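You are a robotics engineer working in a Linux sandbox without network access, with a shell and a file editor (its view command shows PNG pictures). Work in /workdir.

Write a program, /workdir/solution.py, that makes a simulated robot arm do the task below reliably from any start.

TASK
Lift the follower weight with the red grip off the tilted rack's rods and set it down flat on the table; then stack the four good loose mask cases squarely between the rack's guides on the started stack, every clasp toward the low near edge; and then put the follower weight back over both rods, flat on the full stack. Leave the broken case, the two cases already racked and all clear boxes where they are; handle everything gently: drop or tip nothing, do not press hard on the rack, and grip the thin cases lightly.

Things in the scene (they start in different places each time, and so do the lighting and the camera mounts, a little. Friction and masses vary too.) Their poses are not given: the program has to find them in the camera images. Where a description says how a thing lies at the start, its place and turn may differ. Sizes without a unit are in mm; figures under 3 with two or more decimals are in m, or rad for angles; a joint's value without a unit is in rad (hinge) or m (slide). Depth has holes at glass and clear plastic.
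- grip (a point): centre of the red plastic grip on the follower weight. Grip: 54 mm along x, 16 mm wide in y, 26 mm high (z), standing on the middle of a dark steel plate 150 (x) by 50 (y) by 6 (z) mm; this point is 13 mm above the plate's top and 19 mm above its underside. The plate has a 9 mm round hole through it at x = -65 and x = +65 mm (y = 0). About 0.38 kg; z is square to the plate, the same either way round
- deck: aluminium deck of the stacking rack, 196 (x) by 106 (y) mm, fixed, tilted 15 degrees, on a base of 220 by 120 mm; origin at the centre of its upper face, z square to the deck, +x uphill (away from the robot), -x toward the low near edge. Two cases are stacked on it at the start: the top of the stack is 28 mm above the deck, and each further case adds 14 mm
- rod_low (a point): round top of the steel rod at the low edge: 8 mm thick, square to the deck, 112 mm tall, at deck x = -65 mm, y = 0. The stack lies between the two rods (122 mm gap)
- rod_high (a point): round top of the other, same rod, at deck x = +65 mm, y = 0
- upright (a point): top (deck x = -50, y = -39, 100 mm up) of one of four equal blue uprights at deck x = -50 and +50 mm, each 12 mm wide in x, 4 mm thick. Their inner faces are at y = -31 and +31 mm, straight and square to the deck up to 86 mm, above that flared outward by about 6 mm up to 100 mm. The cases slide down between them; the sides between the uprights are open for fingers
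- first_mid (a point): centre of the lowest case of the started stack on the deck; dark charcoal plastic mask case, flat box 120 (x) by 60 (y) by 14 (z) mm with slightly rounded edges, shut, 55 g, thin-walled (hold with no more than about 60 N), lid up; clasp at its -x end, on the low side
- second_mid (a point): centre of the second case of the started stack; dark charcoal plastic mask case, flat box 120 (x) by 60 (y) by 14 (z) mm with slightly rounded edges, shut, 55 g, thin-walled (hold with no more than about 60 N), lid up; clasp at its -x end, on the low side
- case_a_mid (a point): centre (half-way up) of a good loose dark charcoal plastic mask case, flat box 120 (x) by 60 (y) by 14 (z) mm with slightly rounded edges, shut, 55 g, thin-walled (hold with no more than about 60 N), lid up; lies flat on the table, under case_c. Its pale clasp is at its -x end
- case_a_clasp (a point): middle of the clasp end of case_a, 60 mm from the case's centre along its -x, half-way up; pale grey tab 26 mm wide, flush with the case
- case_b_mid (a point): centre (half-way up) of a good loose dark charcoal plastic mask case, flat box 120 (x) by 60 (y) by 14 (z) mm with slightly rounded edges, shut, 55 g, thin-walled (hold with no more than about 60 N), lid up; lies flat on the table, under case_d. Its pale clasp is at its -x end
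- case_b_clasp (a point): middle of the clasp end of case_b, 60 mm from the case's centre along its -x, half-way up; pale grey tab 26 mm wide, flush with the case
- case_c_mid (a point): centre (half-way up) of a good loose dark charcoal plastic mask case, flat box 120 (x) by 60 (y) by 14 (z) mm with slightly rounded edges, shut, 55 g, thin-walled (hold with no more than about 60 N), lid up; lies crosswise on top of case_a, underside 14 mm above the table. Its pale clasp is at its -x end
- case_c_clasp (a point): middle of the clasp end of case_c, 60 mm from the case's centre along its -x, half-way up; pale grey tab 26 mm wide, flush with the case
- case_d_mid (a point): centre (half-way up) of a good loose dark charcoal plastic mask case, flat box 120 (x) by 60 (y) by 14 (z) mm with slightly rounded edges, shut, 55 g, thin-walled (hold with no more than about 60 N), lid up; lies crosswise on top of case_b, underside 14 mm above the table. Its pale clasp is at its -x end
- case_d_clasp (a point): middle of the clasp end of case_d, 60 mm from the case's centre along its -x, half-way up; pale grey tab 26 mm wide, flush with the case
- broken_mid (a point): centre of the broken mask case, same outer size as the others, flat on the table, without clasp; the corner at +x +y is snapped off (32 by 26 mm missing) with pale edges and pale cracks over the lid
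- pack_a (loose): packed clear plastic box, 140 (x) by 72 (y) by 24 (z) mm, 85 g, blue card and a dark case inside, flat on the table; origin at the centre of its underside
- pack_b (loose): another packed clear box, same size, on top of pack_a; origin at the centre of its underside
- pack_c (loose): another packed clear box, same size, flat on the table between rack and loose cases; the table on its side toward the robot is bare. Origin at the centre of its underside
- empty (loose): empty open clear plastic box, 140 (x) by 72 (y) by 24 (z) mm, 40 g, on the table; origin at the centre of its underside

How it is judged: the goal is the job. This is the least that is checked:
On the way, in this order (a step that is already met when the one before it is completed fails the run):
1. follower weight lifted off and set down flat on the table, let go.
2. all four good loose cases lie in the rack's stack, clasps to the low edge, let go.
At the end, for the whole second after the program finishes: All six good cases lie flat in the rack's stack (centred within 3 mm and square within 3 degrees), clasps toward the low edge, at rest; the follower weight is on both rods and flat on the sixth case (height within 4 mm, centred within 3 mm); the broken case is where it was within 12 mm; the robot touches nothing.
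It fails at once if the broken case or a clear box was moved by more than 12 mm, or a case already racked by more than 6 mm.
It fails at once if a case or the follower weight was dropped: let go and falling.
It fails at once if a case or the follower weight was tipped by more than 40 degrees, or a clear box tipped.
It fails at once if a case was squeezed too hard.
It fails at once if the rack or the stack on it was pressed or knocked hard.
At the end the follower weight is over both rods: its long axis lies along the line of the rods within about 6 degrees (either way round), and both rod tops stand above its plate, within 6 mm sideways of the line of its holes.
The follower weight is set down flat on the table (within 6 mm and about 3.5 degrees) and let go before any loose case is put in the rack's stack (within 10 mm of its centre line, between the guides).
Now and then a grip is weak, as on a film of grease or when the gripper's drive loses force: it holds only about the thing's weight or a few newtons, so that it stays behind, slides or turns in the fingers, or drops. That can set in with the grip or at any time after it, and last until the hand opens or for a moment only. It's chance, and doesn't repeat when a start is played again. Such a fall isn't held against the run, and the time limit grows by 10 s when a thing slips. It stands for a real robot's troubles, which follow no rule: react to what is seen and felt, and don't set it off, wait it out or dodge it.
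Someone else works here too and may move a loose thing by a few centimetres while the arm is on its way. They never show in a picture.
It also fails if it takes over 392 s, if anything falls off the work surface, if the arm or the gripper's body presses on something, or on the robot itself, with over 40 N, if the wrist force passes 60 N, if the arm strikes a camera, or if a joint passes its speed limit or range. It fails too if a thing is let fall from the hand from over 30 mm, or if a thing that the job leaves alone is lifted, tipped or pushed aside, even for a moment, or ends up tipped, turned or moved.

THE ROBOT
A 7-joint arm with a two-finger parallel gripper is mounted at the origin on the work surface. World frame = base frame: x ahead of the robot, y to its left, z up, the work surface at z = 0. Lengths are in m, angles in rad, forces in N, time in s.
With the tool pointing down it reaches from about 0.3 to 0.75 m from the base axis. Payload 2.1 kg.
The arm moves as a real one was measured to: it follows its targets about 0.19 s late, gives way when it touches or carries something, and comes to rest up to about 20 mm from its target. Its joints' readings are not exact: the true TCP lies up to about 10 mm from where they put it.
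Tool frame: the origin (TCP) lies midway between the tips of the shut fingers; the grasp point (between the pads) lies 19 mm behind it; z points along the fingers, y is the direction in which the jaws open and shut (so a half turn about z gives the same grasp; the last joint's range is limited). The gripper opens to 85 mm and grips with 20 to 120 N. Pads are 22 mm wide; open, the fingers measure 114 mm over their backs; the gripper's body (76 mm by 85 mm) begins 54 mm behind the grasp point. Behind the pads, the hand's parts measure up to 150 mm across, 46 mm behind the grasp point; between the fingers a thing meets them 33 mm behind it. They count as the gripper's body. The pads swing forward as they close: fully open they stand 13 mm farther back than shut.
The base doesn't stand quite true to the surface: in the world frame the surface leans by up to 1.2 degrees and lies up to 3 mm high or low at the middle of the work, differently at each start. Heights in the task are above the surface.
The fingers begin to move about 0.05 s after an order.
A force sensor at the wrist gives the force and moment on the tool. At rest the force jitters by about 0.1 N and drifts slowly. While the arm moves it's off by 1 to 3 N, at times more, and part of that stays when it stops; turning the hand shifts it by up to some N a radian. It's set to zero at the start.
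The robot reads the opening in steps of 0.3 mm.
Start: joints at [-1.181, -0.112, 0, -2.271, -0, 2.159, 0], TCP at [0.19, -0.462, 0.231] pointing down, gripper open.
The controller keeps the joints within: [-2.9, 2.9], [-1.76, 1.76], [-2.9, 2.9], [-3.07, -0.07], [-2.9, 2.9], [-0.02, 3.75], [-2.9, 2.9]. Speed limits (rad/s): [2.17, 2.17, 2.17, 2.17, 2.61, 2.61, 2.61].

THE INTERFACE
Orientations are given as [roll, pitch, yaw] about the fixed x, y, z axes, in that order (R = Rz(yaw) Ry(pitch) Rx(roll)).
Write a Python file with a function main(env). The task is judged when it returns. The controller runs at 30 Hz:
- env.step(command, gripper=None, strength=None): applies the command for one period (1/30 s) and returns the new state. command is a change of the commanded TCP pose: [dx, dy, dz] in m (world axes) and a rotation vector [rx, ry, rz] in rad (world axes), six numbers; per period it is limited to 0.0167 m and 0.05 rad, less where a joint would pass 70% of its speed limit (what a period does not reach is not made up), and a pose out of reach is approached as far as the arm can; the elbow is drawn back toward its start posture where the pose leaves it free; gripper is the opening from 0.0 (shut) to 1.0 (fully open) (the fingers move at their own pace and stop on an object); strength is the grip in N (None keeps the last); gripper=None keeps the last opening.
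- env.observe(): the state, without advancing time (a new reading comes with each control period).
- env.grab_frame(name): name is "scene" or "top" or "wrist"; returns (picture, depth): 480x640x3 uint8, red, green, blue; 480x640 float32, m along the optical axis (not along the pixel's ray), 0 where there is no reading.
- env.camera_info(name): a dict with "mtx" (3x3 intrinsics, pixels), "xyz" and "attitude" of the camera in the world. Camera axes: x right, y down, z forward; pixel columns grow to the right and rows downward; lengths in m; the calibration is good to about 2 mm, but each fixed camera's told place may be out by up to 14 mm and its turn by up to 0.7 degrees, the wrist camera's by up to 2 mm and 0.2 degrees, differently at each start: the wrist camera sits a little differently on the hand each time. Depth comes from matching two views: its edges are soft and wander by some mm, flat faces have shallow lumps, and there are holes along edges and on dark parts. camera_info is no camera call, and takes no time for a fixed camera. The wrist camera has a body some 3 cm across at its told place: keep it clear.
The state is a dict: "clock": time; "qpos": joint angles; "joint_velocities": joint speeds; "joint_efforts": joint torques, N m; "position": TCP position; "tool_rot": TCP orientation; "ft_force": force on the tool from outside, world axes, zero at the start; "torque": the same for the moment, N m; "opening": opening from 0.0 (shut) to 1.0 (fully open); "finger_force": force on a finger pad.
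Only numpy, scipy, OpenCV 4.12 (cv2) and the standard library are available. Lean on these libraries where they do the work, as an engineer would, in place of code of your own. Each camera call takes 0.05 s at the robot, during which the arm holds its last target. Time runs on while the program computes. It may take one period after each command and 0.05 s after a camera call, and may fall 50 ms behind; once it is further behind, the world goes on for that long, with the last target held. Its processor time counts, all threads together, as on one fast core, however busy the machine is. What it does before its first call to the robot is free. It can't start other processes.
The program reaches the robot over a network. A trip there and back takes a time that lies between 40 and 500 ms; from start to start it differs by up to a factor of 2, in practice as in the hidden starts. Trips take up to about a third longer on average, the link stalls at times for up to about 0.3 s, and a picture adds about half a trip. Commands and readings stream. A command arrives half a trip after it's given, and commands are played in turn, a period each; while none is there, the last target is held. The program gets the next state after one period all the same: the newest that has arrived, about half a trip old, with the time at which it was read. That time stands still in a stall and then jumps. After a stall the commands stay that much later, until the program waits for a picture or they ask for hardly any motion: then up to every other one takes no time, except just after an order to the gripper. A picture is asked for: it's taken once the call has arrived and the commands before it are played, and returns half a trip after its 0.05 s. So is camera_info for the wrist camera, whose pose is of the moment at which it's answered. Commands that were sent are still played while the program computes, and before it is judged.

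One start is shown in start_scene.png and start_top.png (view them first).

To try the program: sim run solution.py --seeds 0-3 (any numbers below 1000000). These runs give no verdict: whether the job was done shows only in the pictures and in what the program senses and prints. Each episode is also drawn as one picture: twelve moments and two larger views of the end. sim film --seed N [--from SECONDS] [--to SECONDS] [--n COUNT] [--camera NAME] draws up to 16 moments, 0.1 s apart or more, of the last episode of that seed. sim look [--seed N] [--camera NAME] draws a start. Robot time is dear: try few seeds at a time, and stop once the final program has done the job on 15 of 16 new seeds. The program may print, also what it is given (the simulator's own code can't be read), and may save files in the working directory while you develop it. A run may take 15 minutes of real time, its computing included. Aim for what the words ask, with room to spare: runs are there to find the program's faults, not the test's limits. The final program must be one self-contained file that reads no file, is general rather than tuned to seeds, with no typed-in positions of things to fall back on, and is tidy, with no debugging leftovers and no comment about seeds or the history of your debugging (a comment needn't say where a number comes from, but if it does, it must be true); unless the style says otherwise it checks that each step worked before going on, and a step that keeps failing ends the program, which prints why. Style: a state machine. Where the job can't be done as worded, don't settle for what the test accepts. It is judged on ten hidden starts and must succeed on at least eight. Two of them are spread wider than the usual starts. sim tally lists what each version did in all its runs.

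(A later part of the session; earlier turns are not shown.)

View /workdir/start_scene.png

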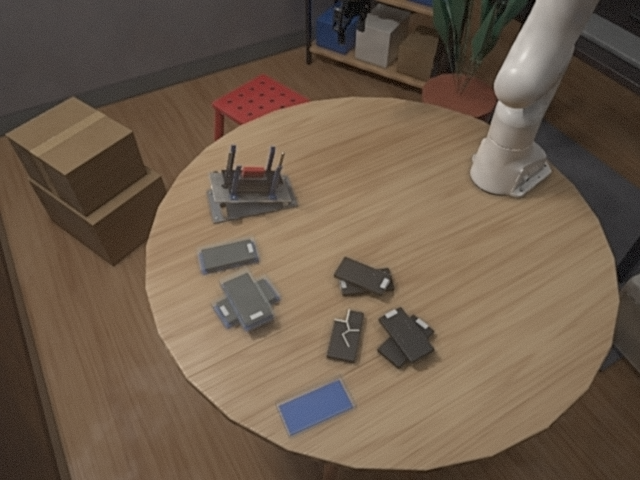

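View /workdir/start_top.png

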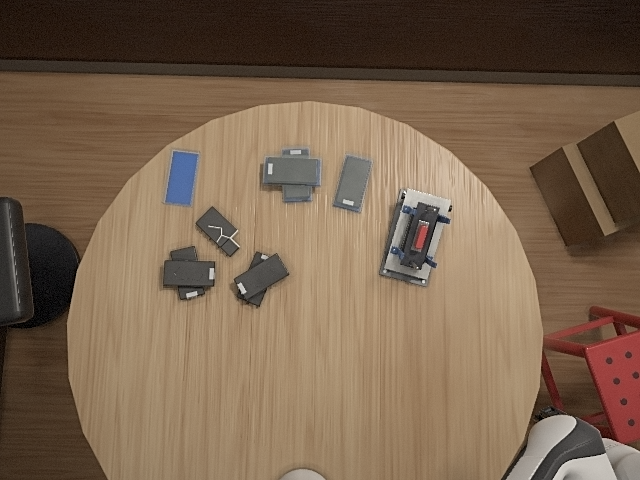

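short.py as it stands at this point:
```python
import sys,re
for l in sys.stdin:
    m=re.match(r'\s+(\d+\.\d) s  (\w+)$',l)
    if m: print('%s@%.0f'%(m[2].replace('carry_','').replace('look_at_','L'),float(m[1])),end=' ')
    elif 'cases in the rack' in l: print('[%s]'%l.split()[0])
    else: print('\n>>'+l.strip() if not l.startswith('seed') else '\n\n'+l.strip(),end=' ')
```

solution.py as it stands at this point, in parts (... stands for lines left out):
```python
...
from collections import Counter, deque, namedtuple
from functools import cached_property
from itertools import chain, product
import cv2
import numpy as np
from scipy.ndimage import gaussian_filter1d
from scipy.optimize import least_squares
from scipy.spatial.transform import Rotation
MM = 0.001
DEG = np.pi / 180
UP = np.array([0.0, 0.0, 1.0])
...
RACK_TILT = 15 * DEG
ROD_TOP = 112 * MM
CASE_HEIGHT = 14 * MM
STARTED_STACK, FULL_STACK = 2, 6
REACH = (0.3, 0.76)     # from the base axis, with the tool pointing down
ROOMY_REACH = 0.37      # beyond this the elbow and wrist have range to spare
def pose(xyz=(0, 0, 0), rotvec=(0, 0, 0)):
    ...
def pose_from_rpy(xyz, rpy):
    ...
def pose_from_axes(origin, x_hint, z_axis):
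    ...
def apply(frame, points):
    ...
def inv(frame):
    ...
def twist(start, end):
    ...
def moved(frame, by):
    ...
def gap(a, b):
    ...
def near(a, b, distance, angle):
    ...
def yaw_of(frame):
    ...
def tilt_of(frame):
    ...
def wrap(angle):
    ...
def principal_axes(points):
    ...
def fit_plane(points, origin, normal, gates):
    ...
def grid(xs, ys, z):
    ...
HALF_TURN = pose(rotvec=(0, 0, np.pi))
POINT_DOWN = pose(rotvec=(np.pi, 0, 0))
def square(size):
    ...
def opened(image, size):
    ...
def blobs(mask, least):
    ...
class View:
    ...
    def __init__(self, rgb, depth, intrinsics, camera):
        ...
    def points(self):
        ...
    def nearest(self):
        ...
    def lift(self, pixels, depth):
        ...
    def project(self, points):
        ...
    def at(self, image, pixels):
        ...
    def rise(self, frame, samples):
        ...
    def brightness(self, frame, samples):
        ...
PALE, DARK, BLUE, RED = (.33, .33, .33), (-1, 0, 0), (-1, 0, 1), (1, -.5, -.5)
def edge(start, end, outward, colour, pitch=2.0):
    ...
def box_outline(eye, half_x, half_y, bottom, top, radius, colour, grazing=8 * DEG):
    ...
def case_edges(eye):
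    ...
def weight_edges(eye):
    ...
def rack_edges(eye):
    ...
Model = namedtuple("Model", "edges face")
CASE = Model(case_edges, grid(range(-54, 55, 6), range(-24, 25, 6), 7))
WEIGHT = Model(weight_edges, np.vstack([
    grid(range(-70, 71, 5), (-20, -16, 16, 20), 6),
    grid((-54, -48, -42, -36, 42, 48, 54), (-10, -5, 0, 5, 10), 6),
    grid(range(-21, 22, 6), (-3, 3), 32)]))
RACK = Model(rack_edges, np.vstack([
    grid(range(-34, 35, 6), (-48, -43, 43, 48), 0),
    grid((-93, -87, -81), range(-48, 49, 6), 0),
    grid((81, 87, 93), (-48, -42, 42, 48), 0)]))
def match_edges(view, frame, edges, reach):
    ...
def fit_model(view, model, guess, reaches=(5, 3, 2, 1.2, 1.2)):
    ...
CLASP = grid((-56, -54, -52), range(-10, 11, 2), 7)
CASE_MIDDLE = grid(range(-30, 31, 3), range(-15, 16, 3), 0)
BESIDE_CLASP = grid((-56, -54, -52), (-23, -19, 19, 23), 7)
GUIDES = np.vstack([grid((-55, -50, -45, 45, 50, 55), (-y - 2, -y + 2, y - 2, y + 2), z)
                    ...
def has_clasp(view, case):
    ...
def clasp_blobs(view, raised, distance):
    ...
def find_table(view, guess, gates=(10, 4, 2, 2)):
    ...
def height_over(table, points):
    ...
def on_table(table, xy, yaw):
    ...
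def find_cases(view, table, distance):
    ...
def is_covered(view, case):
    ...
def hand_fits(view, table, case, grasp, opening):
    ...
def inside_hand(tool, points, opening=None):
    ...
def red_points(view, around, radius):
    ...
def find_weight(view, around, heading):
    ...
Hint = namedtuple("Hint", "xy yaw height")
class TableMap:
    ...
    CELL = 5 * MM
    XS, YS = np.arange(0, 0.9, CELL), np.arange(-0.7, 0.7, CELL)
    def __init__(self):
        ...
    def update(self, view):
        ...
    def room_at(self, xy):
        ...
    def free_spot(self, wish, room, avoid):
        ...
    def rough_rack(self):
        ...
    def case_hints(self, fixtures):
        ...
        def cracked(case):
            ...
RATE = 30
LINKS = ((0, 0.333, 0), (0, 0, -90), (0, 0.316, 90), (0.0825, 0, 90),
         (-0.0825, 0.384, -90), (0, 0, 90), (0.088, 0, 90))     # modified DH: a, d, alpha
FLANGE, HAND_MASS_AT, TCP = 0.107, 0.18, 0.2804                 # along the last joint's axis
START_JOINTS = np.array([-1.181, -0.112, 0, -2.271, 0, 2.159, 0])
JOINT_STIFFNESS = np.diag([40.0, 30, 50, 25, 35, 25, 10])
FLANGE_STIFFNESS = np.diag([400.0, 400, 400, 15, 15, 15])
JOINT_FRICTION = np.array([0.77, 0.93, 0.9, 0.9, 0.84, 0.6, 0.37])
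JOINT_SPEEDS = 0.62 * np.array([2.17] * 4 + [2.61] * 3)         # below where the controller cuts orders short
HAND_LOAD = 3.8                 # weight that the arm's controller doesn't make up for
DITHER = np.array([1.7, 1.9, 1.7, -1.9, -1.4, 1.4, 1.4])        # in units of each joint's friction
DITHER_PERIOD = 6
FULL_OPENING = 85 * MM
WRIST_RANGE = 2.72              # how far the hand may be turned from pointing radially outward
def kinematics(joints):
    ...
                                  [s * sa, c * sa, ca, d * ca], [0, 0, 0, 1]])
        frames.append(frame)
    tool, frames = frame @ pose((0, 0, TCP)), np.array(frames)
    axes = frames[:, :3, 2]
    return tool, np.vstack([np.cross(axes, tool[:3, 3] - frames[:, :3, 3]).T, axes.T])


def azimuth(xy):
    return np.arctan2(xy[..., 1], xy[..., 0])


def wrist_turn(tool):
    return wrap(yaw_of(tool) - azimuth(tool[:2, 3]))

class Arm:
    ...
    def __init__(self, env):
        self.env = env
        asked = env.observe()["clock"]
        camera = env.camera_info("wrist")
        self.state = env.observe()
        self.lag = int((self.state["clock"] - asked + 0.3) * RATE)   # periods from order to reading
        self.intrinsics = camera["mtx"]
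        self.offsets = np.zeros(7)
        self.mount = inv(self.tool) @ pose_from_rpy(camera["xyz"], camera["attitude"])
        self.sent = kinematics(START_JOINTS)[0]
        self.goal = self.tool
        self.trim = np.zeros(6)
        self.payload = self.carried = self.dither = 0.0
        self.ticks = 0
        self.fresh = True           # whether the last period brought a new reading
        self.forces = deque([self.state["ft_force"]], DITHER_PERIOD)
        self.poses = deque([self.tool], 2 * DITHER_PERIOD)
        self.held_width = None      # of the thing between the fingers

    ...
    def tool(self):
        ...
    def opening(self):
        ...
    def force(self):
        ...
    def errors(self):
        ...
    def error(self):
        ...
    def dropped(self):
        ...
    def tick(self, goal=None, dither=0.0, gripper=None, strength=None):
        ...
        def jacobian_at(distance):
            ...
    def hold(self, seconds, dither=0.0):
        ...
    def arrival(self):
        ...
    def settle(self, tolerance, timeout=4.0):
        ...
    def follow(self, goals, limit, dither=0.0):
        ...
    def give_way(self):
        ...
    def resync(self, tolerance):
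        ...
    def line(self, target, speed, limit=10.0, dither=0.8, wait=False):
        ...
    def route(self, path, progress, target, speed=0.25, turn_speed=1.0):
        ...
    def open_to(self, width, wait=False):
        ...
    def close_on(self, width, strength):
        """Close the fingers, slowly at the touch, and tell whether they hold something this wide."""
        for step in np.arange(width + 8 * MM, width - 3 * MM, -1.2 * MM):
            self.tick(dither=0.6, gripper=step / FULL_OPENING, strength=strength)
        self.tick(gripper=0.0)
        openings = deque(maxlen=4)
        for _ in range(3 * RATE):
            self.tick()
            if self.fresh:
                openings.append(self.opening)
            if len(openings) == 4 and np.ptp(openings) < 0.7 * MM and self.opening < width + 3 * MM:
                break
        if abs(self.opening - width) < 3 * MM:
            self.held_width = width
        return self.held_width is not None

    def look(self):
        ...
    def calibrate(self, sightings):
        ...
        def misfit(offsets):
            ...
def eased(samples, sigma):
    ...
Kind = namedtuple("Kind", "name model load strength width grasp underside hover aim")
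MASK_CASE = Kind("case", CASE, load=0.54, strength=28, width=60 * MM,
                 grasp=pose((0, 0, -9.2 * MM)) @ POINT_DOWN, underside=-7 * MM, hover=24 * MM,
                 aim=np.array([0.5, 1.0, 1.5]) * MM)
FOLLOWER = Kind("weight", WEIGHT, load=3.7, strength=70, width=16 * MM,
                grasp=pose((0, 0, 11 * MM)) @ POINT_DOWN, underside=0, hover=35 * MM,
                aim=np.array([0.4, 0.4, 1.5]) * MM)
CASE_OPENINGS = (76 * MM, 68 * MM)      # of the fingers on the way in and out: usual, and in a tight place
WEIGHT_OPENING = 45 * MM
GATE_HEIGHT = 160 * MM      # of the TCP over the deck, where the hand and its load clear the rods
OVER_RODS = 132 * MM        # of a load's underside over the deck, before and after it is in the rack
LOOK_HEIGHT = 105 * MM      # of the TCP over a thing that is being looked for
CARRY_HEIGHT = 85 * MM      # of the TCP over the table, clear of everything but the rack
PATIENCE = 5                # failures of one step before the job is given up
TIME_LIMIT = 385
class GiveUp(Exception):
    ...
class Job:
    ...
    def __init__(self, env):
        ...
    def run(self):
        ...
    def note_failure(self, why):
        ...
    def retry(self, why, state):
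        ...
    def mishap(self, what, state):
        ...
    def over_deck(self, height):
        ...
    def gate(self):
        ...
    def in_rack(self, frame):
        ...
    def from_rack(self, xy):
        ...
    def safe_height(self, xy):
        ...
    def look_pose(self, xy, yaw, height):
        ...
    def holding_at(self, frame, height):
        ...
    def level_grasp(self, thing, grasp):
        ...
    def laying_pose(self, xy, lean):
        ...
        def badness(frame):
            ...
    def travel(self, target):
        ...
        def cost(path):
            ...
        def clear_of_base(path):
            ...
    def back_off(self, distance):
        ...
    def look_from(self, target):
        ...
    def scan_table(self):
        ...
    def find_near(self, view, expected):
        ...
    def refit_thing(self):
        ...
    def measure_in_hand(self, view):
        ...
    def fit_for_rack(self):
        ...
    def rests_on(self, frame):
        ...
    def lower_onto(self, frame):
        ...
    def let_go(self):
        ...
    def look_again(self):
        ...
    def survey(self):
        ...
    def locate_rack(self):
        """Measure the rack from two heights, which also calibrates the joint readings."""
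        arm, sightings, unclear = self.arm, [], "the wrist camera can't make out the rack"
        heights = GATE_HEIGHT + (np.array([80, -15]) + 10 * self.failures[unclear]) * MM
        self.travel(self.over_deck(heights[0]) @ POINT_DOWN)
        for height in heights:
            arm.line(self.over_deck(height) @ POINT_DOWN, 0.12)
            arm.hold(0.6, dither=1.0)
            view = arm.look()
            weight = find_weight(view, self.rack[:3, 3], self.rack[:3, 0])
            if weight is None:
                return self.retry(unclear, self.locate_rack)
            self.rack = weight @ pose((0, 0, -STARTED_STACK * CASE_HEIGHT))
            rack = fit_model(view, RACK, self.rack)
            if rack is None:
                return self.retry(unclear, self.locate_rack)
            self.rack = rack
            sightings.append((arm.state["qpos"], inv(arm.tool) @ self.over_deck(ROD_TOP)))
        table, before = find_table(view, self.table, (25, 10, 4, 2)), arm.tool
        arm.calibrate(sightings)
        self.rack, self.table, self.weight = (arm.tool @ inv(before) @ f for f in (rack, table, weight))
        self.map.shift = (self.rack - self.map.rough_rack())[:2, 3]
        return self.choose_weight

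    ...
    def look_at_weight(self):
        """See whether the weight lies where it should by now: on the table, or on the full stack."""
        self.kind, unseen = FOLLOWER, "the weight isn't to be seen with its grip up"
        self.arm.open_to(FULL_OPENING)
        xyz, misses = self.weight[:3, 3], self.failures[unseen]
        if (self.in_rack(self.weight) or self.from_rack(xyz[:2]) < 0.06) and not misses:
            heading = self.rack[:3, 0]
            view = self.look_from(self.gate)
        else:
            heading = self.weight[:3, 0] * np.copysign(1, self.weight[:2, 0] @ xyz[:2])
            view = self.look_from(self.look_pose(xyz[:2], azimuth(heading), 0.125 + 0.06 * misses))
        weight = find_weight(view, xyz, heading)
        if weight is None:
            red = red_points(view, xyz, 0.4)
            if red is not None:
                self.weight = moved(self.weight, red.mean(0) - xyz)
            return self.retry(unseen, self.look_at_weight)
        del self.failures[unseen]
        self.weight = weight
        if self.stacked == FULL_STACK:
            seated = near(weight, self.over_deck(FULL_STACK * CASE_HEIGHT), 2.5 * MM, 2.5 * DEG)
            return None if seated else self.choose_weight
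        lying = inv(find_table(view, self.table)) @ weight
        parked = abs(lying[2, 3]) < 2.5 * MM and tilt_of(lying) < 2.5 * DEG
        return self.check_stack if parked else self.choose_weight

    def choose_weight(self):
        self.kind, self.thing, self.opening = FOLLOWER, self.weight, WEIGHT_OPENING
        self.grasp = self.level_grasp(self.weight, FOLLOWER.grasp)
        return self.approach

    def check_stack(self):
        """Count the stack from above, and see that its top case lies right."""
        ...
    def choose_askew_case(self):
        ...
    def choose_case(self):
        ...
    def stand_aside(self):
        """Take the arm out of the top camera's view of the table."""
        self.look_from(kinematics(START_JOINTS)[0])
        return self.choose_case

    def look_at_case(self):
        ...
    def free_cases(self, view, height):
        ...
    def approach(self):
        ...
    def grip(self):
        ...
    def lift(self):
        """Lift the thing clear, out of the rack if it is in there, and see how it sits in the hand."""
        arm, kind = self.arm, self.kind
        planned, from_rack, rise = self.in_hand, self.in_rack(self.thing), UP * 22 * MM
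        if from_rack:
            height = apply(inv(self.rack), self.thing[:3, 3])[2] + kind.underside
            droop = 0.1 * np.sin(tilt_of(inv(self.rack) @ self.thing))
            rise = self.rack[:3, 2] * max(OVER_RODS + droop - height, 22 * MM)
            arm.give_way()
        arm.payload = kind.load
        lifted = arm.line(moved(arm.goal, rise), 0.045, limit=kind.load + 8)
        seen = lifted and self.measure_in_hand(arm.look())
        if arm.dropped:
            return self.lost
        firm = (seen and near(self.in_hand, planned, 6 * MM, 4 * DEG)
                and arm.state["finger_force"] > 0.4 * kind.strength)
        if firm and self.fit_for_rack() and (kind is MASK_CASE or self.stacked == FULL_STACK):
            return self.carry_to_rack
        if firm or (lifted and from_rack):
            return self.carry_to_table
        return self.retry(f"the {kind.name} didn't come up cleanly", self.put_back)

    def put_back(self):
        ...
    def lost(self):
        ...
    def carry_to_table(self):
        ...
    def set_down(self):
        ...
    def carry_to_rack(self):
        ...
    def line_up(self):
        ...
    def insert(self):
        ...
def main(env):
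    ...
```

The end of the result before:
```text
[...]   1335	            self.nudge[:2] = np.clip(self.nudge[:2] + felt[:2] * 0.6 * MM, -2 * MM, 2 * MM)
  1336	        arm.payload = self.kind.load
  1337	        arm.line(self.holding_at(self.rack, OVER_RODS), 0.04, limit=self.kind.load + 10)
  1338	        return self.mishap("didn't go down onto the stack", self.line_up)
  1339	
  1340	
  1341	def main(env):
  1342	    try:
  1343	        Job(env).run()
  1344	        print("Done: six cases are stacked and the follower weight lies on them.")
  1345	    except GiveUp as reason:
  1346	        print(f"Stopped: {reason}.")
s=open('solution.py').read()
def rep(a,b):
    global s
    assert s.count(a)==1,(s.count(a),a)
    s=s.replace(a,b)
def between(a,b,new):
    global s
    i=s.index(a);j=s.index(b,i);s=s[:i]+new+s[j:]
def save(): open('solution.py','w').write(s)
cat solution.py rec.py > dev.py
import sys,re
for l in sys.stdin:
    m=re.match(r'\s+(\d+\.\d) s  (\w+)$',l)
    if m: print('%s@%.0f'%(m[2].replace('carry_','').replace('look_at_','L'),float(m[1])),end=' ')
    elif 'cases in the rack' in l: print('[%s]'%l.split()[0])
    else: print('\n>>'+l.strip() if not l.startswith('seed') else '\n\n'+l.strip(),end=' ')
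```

```bash
cd /workdir && cp solution.py old/sol_before_final.py && cat > e.py <<'EOF'
exec(open('ed.py').read())
rep('''            self.held_width = width
        return self.held_width is not None
''','''            self.held_width = width
        self.hold(DITHER_PERIOD / RATE)     # lets the jolt of closing pass out of the mean force
        return self.held_width is not None
''')
rep('limit=kind.load + 8)','limit=kind.load + 9)')
rep('''        heights = GATE_HEIGHT + (np.array([80, -15]) + 10 * self.failures[unclear]) * MM
        self.travel(self.over_deck(heights[0]) @ POINT_DOWN)
        for height in heights:
            arm.line(self.over_deck(height) @ POINT_DOWN, 0.12)
''','''        aside = self.failures[unclear] * np.array([0, 12, -10]) * MM
        stations = [pose(aside + (0, 0, -rise * MM)) for rise in (80, -15)]
        self.travel(self.gate @ stations[0])
        for station in stations:
            arm.line(self.gate @ station, 0.12)
''')
rep('''            view = self.look_from(self.look_pose(xyz[:2], azimuth(heading), 0.125 + 0.06 * misses))
        weight = find_weight(view, xyz, heading)
        if weight is None:
            red = red_points(view, xyz, 0.4)
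            if red is not None:
                self.weight = moved(self.weight, red.mean(0) - xyz)
            return self.retry(unseen, self.look_at_weight)
''','''            yaw = azimuth(heading) + 0.4 * misses * (-1) ** misses      # another side, another glare
            view = self.look_from(self.look_pose(xyz[:2], yaw, 0.125 + 0.04 * misses))
        weight = find_weight(view, xyz, heading)
        if weight is None:
            red = red_points(view, xyz, 0.4)
            if red is None:
                return self.retry(unseen, self.seek_weight if misses else self.look_at_weight)
            self.weight = moved(self.weight, red.mean(0) - xyz)
            return self.retry(unseen, self.look_at_weight)
''')
rep('''    def choose_weight(self):
''','''    def seek_weight(self):
        """Search the whole table for the red grip with the top camera."""
        self.look_from(kinematics(START_JOINTS)[0])
        self.scan_table()
        red = red_points(self.map.view, self.table[:3, 3], 1.0)
        if red is not None:
            self.weight = moved(self.weight, red.mean(0) + np.r_[self.map.shift, 0] - self.weight[:3, 3])
        return self.look_at_weight

    def choose_weight(self):
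''')
save()
s=open('solution.py').read()
s=s.replace('self.look_from(kinematics(START_JOINTS)[0])','self.look_from(START_POSE)').replace('self.sent = kinematics(START_JOINTS)[0]','self.sent = START_POSE')
rep('''def azimuth(xy):
''','''START_POSE = kinematics(START_JOINTS)[0]


def azimuth(xy):
''')
save()
EOF
python3 e.py; awk 'length>110' solution.py; python3 -m pyflakes solution.py 2>&1 | head; python3 -c "import solution"; time sim run solution.py --seeds 100-103 > o100.txt 2>&1; python3 short.py < o100.txt
```

```text


seed 100: ran (191.97 s, 0.16 s of it while the program computed) 
>>peaks (forces smoothed over 0.04 s; joint_speed as a share of its limit): {'wrist_N': 5.66, 'joint_speed': 0.46} 
>>printed: survey@0 locate_rack@0 choose_weight@8 approach@8 grip@14 lift@14 to_table@19 set_down@22 Lweight@27 check_stack@29 [2]
choose_case@32 Lcase@32 approach@38 grip@44 lift@45 lost@47 
>>the case slipped out of the fingers Lcase@48 approach@50 grip@55 lift@56 to_rack@58 line_up@62 insert@66 check_stack@72 [3]
choose_case@76 Lcase@76 approach@81 grip@87 lift@88 to_rack@89 line_up@93 insert@97 check_stack@103 [4]
choose_case@106 Lcase@106 approach@111 grip@117 lift@118 to_rack@120 line_up@124 insert@127 check_stack@133 [5]
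choose_case@136 Lcase@136 approach@140 grip@146 lift@147 to_rack@149 line_up@152 insert@155 check_stack@161 [6]
Lweight@164 choose_weight@167 approach@167 grip@173 lift@174 to_rack@175 line_up@178 insert@182 Lweight@188 
>>Done: six cases are stacked and the follower weight lies on them. 

seed 101: ran (177.48 s, 0.1 s of it while the program computed) 
>>peaks (forces smoothed over 0.04 s; joint_speed as a share of its limit): {'wrist_N': 6.05, 'joint_speed': 0.38} 
>>printed: survey@0 locate_rack@0 choose_weight@8 approach@8 grip@13 lift@14 to_table@19 set_down@22 Lweight@27 check_stack@29 [2]
choose_case@32 Lcase@32 approach@37 grip@43 lift@44 to_rack@45 line_up@50 insert@52 check_stack@60 [3]
choose_case@63 Lcase@63 approach@68 grip@73 lift@74 to_rack@76 line_up@80 insert@83 check_stack@90 [4]
choose_case@93 Lcase@93 approach@98 grip@104 lift@105 to_rack@106 line_up@110 insert@114 check_stack@120 [5]
choose_case@123 Lcase@123 approach@127 grip@132 lift@134 to_rack@135 line_up@138 insert@142 check_stack@148 [6]
Lweight@150 choose_weight@153 approach@153 grip@159 lift@160 to_rack@162 line_up@164 insert@168 Lweight@173 
>>Done: six cases are stacked and the follower weight lies on them. 

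seed 102: ran (187.88 s, 0.13 s of it while the program computed) 
>>peaks (forces smoothed over 0.04 s; joint_speed as a share of its limit): {'wrist_N': 5.99, 'joint_speed': 0.43} 
>>printed: survey@0 locate_rack@0 choose_weight@8 approach@8 grip@13 lift@14 to_table@18 set_down@21 Lweight@26 check_stack@28 [2]
choose_case@30 Lcase@30 approach@34 grip@39 lift@40 
>>the case didn't come up cleanly put_back@42 Lcase@45 approach@47 grip@52 lift@53 to_rack@54 line_up@58 insert@61 check_stack@68 [3]
choose_case@70 Lcase@70 approach@75 grip@80 lift@81 to_rack@83 line_up@86 insert@89 check_stack@95 [4]
choose_case@98 Lcase@98 approach@102 grip@108 lift@109 to_rack@111 line_up@114 insert@117 check_stack@123 [5]
choose_case@126 Lcase@126 approach@130 grip@135 lift@136 lost@137 
>>the case slipped out of the fingers Lcase@138 approach@140 grip@145 lift@146 to_rack@147 line_up@151 insert@154 check_stack@160 [6]
Lweight@162 choose_weight@165 approach@165 grip@170 lift@171 to_rack@172 line_up@175 insert@179 Lweight@184 
>>Done: six cases are stacked and the follower weight lies on them. 

seed 103: ran (222.74 s, 0.17 s of it while the program computed) 
>>peaks (forces smoothed over 0.04 s; joint_speed as a share of its limit): {'wrist_N': 5.69, 'joint_speed': 0.68} 
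>>printed: survey@0 locate_rack@0 choose_weight@7 approach@7 grip@12 lift@13 to_table@17 set_down@20 Lweight@25 check_stack@27 [2]
choose_case@30 Lcase@30 approach@34 grip@44 lift@45 to_table@47 set_down@49 Lcase@54 approach@59 grip@65 lift@65 to_rack@67 line_up@70 insert@73 
>>the case didn't go down onto the stack line_up@82 
>>the case has shifted in the fingers to_table@83 set_down@86 Lcase@91 approach@93 grip@98 lift@99 to_rack@101 line_up@103 insert@106 check_stack@112 [3]
choose_case@115 Lcase@115 approach@120 grip@125 lift@126 to_rack@128 line_up@132 insert@134 check_stack@140 [4]
choose_case@143 Lcase@143 approach@147 grip@152 lift@153 to_rack@155 line_up@158 insert@161 check_stack@167 [5]
choose_case@169 Lcase@169 approach@174 grip@179 lift@180 to_rack@181 line_up@185 insert@188 check_stack@194 [6]
Lweight@196 choose_weight@199 approach@199 grip@205 lift@206 to_rack@208 line_up@210 insert@214 Lweight@219 
>>Done: six cases are stacked and the follower weight lies on them. 

seed 100 drawn, picture: /workdir/pics/film_31_100.png 

seed 101 drawn, picture: /workdir/pics/film_31_101.png 

seed 102 drawn, picture: /workdir/pics/film_31_102.png 

seed 103 drawn, picture: /workdir/pics/film_31_103.png 
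>>4 run 

real	9m4.575s
user	0m0.074s
sys	0m0.020s
```

```bash
cd /workdir && cat > ends.py <<'EOF'
import sys,glob,cv2,numpy as np
ims=[]
for s in sys.argv[1:]:
    f=sorted(glob.glob(f'pics/film_*_{s}.png'),key=lambda f:int(f.split('_')[1]))[-1]
    im=cv2.imread(f)[675:].copy(); cv2.putText(im,s,(10,60),0,1.2,(0,255,255),2); ims.append(im)
cv2.imwrite('d/ends.png',np.vstack(ims)); print(np.vstack(ims).shape)
EOF
python3 ends.py 100 101 102 103; sim tally | tail -8; sim film --seed 103 --from 72 --to 90 --n 12
```

View /workdir/d/ends.png

```text
(1800, 1200, 3)
version 5, dev.py: 4 runs, on seeds 2-5; peak wrist force 7 N, highest fall 0 mm, largest shift of a thing to be left alone 0 mm
version 6, devA.py: 2 runs, on seeds 6-7; peak wrist force 6 N, highest fall 49 mm, largest shift of a thing to be left alone 0 mm
version 7, devB.py: 2 runs, on seeds 8-9; peak wrist force 8 N, highest fall 38 mm, largest shift of a thing to be left alone 0 mm
version 8, devB.py: 2 runs, on seeds 8-9; peak wrist force 11 N, highest fall 40 mm, largest shift of a thing to be left alone 14 mm
version 9, devA.py: 2 runs, on seeds 6-7; peak wrist force 6 N, highest fall 94 mm, largest shift of a thing to be left alone 1 mm
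version 10, devB.py: 2 runs, on seeds 9,12; peak wrist force 7 N, highest fall 104 mm, largest shift of a thing to be left alone 5 mm
version 11, devA.py: 2 runs, on seeds 10-11; peak wrist force 9 N, highest fall 0 mm, largest shift of a thing to be left alone 0 mm
version 12, solution.py as it stands: 4 runs, on seeds 100-103; peak wrist force 6 N, highest fall 0 mm, largest shift of a thing to be left alone 0 mm
picture: /workdir/pics/part_2_103.png
```

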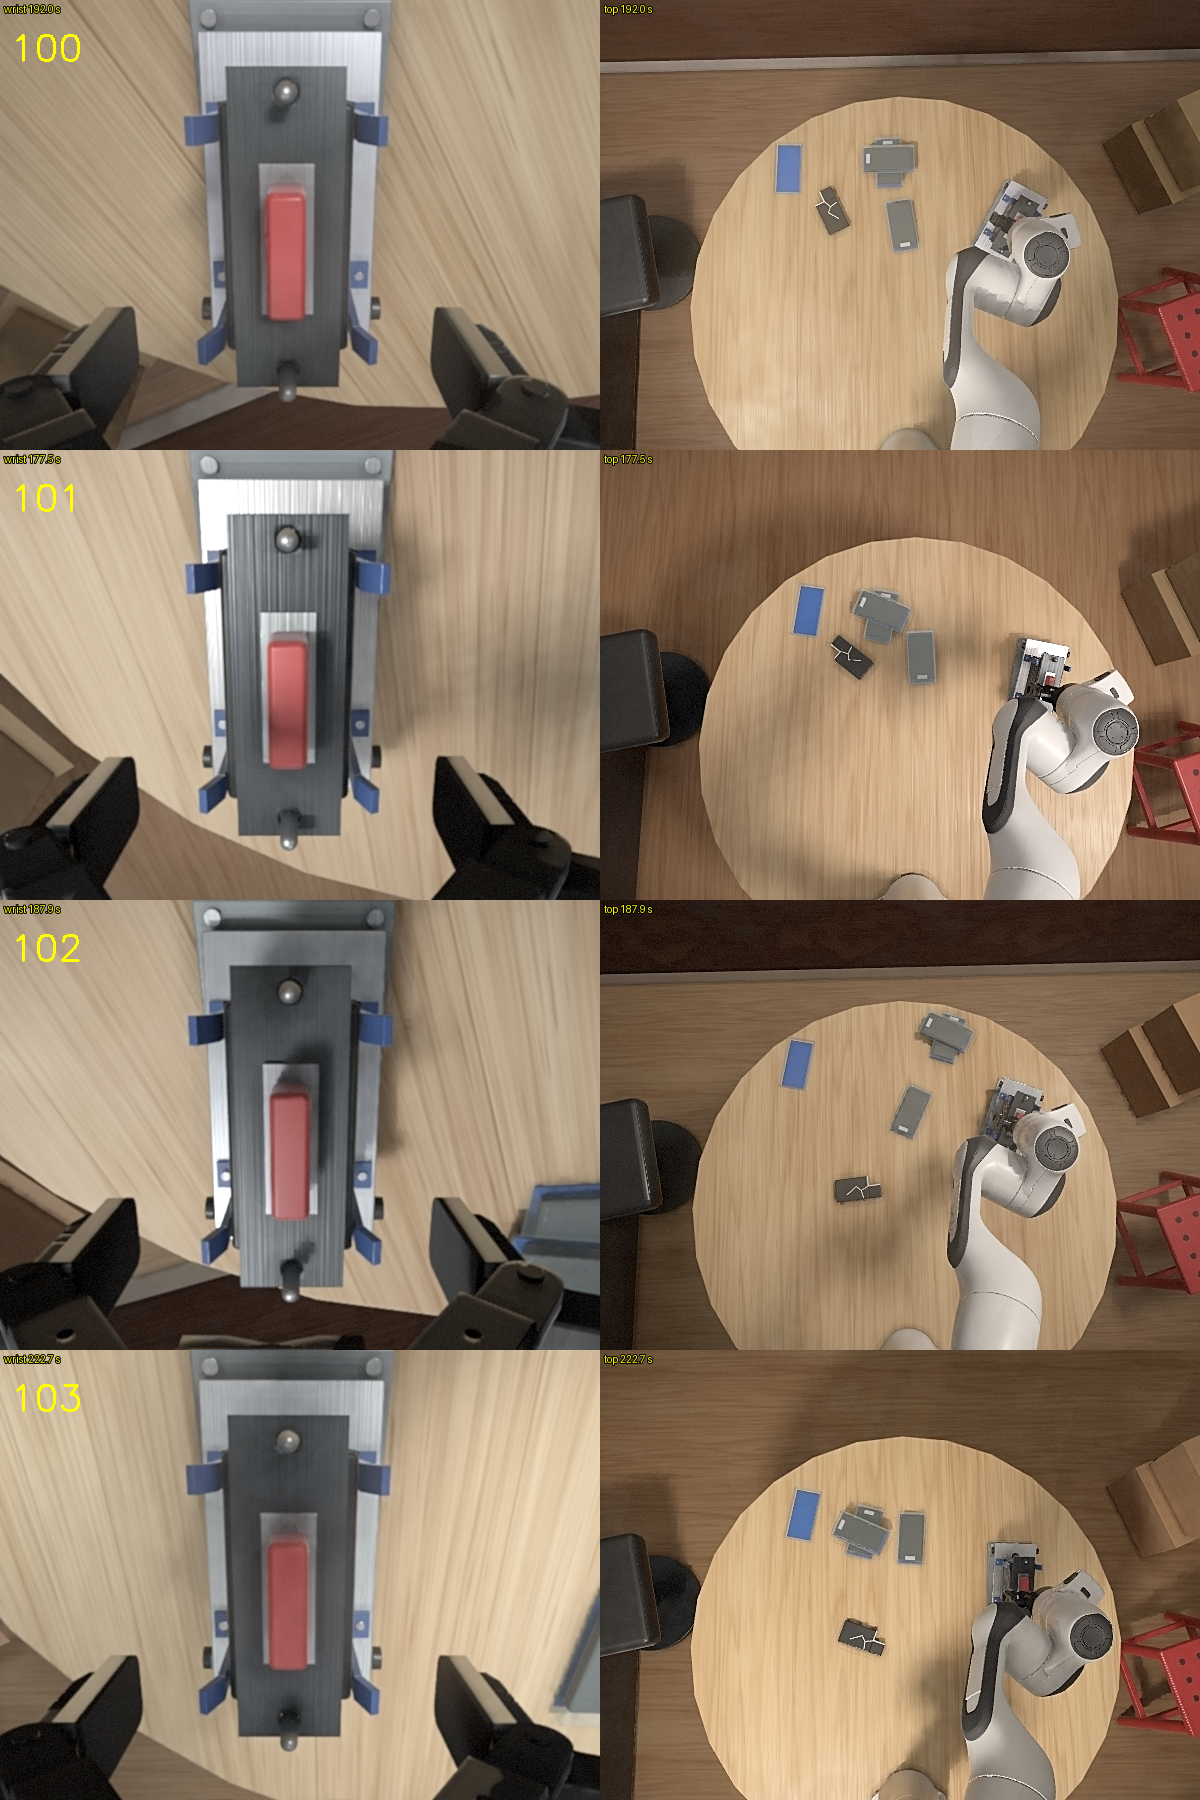

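View /workdir/pics/part_2_103.png

```bash
cd /workdir && sim film --seed 103 --from 72.5 --to 83 --n 16 --camera wrist
```

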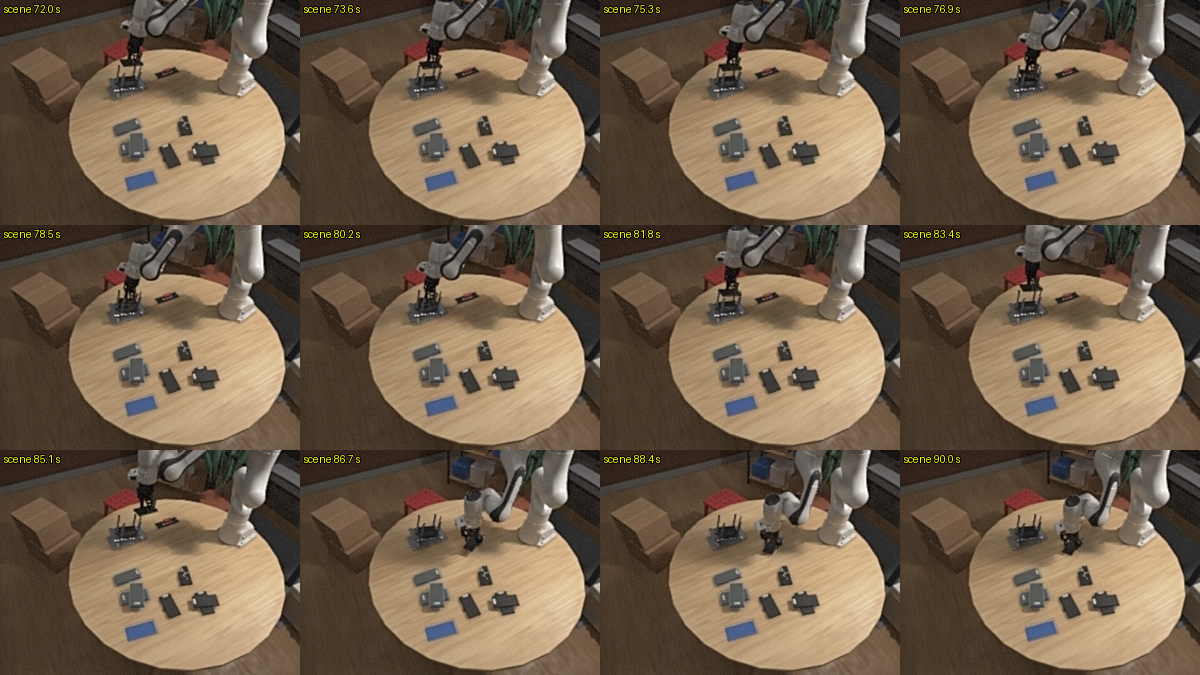

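```text
picture: /workdir/pics/part_3_103.png
```

View /workdir/pics/part_3_103.png

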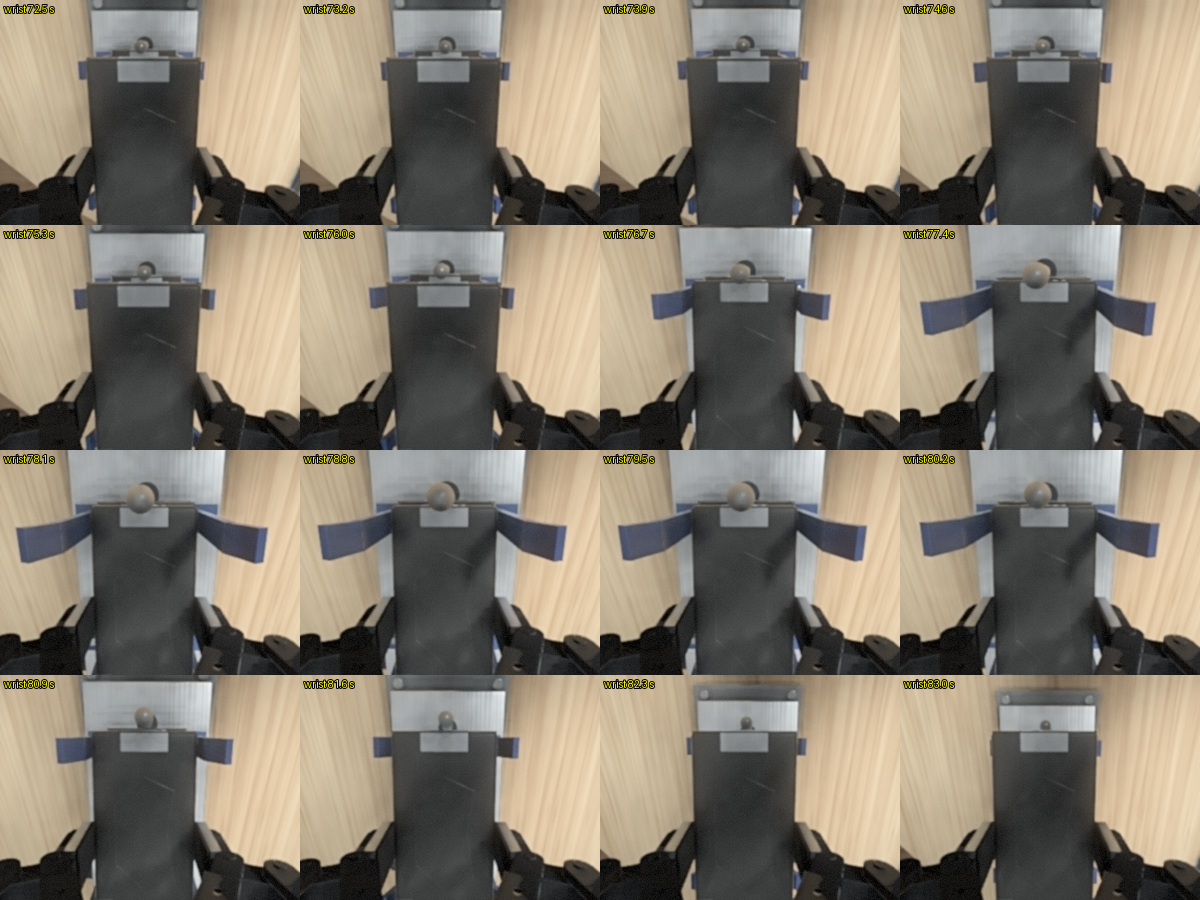

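```bash
cd /workdir && time sim run solution.py --seeds 104-107 > o104.txt 2>&1; python3 short.py < o104.txt; python3 ends.py 104 105 106 107; sim tally | tail -1
```

View /workdir/d/ends.png

```text


seed 104: ran (198.82 s, 0.07 s of it while the program computed) 
>>peaks (forces smoothed over 0.04 s; joint_speed as a share of its limit): {'wrist_N': 5.44, 'joint_speed': 0.47} 
>>printed: survey@0 locate_rack@0 choose_weight@8 approach@8 grip@14 lift@15 to_table@19 set_down@22 Lweight@28 check_stack@30 [2]
choose_case@33 Lcase@33 approach@37 grip@43 lift@44 to_table@45 set_down@47 Lcase@53 approach@58 grip@64 lift@65 to_rack@66 line_up@71 insert@74 check_stack@82 [3]
choose_case@85 Lcase@85 approach@89 grip@96 lift@97 to_rack@99 line_up@102 insert@105 check_stack@112 [4]
choose_case@115 Lcase@115 approach@119 grip@124 lift@125 to_rack@127 line_up@130 insert@133 check_stack@139 [5]
choose_case@142 Lcase@142 approach@146 grip@152 lift@153 to_rack@155 line_up@158 insert@161 check_stack@167 [6]
Lweight@170 choose_weight@173 approach@173 grip@179 lift@180 to_rack@182 line_up@184 insert@189 Lweight@195 
>>Done: six cases are stacked and the follower weight lies on them. 

seed 105: ran (191.38 s, 0.14 s of it while the program computed) 
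>>peaks (forces smoothed over 0.04 s; joint_speed as a share of its limit): {'wrist_N': 5.43, 'joint_speed': 0.5} 
>>printed: survey@0 locate_rack@0 choose_weight@8 approach@8 grip@13 lift@14 to_table@18 set_down@21 Lweight@27 check_stack@28 [2]
choose_case@31 Lcase@31 approach@35 grip@40 lift@41 to_rack@43 line_up@46 insert@49 check_stack@56 [3]
choose_case@59 Lcase@59 approach@65 grip@73 lift@74 to_table@75 set_down@77 Lcase@83 approach@88 grip@93 lift@94 to_rack@95 line_up@98 insert@101 check_stack@108 [4]
choose_case@111 Lcase@111 approach@114 grip@120 lift@121 to_rack@122 line_up@126 insert@129 check_stack@135 [5]
choose_case@138 Lcase@138 approach@142 grip@147 lift@148 to_rack@150 line_up@154 insert@157 check_stack@162 [6]
Lweight@165 choose_weight@168 approach@168 grip@173 lift@174 to_rack@176 line_up@178 insert@182 Lweight@188 
>>Done: six cases are stacked and the follower weight lies on them. 

seed 106: ran (235.6 s) 
>>peaks (forces smoothed over 0.04 s; joint_speed as a share of its limit): {'wrist_N': 5.68, 'joint_speed': 0.58} 
>>printed: survey@0 locate_rack@0 choose_weight@8 approach@8 grip@13 lift@14 lost@16 
>>the weight slipped out of the fingers Lweight@16 choose_weight@19 approach@19 grip@25 lift@26 to_table@30 set_down@32 Lweight@38 check_stack@40 [2]
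choose_case@43 Lcase@43 approach@46 grip@52 lift@53 to_rack@55 line_up@58 insert@60 check_stack@68 [3]
choose_case@71 Lcase@71 approach@74 grip@80 lift@81 to_rack@82 line_up@86 insert@89 check_stack@95 [4]
choose_case@98 
>>the top camera sees no loose case stand_aside@98 choose_case@102 Lcase@102 
>>no case can be taken here check_stack@110 [4]
choose_case@113 Lcase@113 
>>no case can be taken here check_stack@120 [4]
choose_case@124 
>>the top camera sees no loose case stand_aside@124 choose_case@127 Lcase@127 approach@133 grip@142 lift@143 to_table@144 set_down@146 Lcase@152 approach@157 grip@162 lift@163 to_rack@165 line_up@169 insert@172 check_stack@178 [5]
choose_case@180 Lcase@180 approach@185 grip@190 lift@191 to_rack@193 line_up@197 insert@200 check_stack@206 [6]
Lweight@208 choose_weight@211 approach@211 grip@216 lift@217 to_rack@219 line_up@221 insert@226 Lweight@232 
>>Done: six cases are stacked and the follower weight lies on them. 

seed 107: ran (173.89 s, 0.12 s of it while the program computed) 
>>peaks (forces smoothed over 0.04 s; joint_speed as a share of its limit): {'wrist_N': 5.99, 'joint_speed': 0.54} 
>>printed: survey@0 locate_rack@0 choose_weight@8 approach@8 grip@13 lift@14 to_table@18 set_down@21 Lweight@26 check_stack@28 [2]
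choose_case@31 Lcase@31 approach@37 grip@42 lift@43 to_rack@45 line_up@50 insert@53 check_stack@60 [3]
choose_case@63 Lcase@63 approach@66 grip@72 lift@73 to_rack@74 line_up@77 insert@80 check_stack@86 [4]
choose_case@89 Lcase@89 approach@94 grip@100 lift@101 to_rack@103 line_up@107 insert@110 check_stack@116 [5]
choose_case@119 Lcase@119 approach@124 grip@129 lift@130 to_rack@132 line_up@136 insert@139 check_stack@145 [6]
Lweight@148 choose_weight@150 approach@150 grip@156 lift@157 to_rack@158 line_up@161 insert@165 Lweight@170 
>>Done: six cases are stacked and the follower weight lies on them. 

seed 104 drawn, picture: /workdir/pics/film_35_104.png 

seed 105 drawn, picture: /workdir/pics/film_35_105.png 

seed 106 drawn, picture: /workdir/pics/film_35_106.png 

seed 107 drawn, picture: /workdir/pics/film_35_107.png 
>>4 run (1800, 1200, 3)
version 12, solution.py as it stands: 8 runs, on seeds 100-107; peak wrist force 6 N, highest fall 0 mm, largest shift of a thing to be left alone 0 mm

real	10m3.860s
user	0m0.044s
sys	0m0.024s
```

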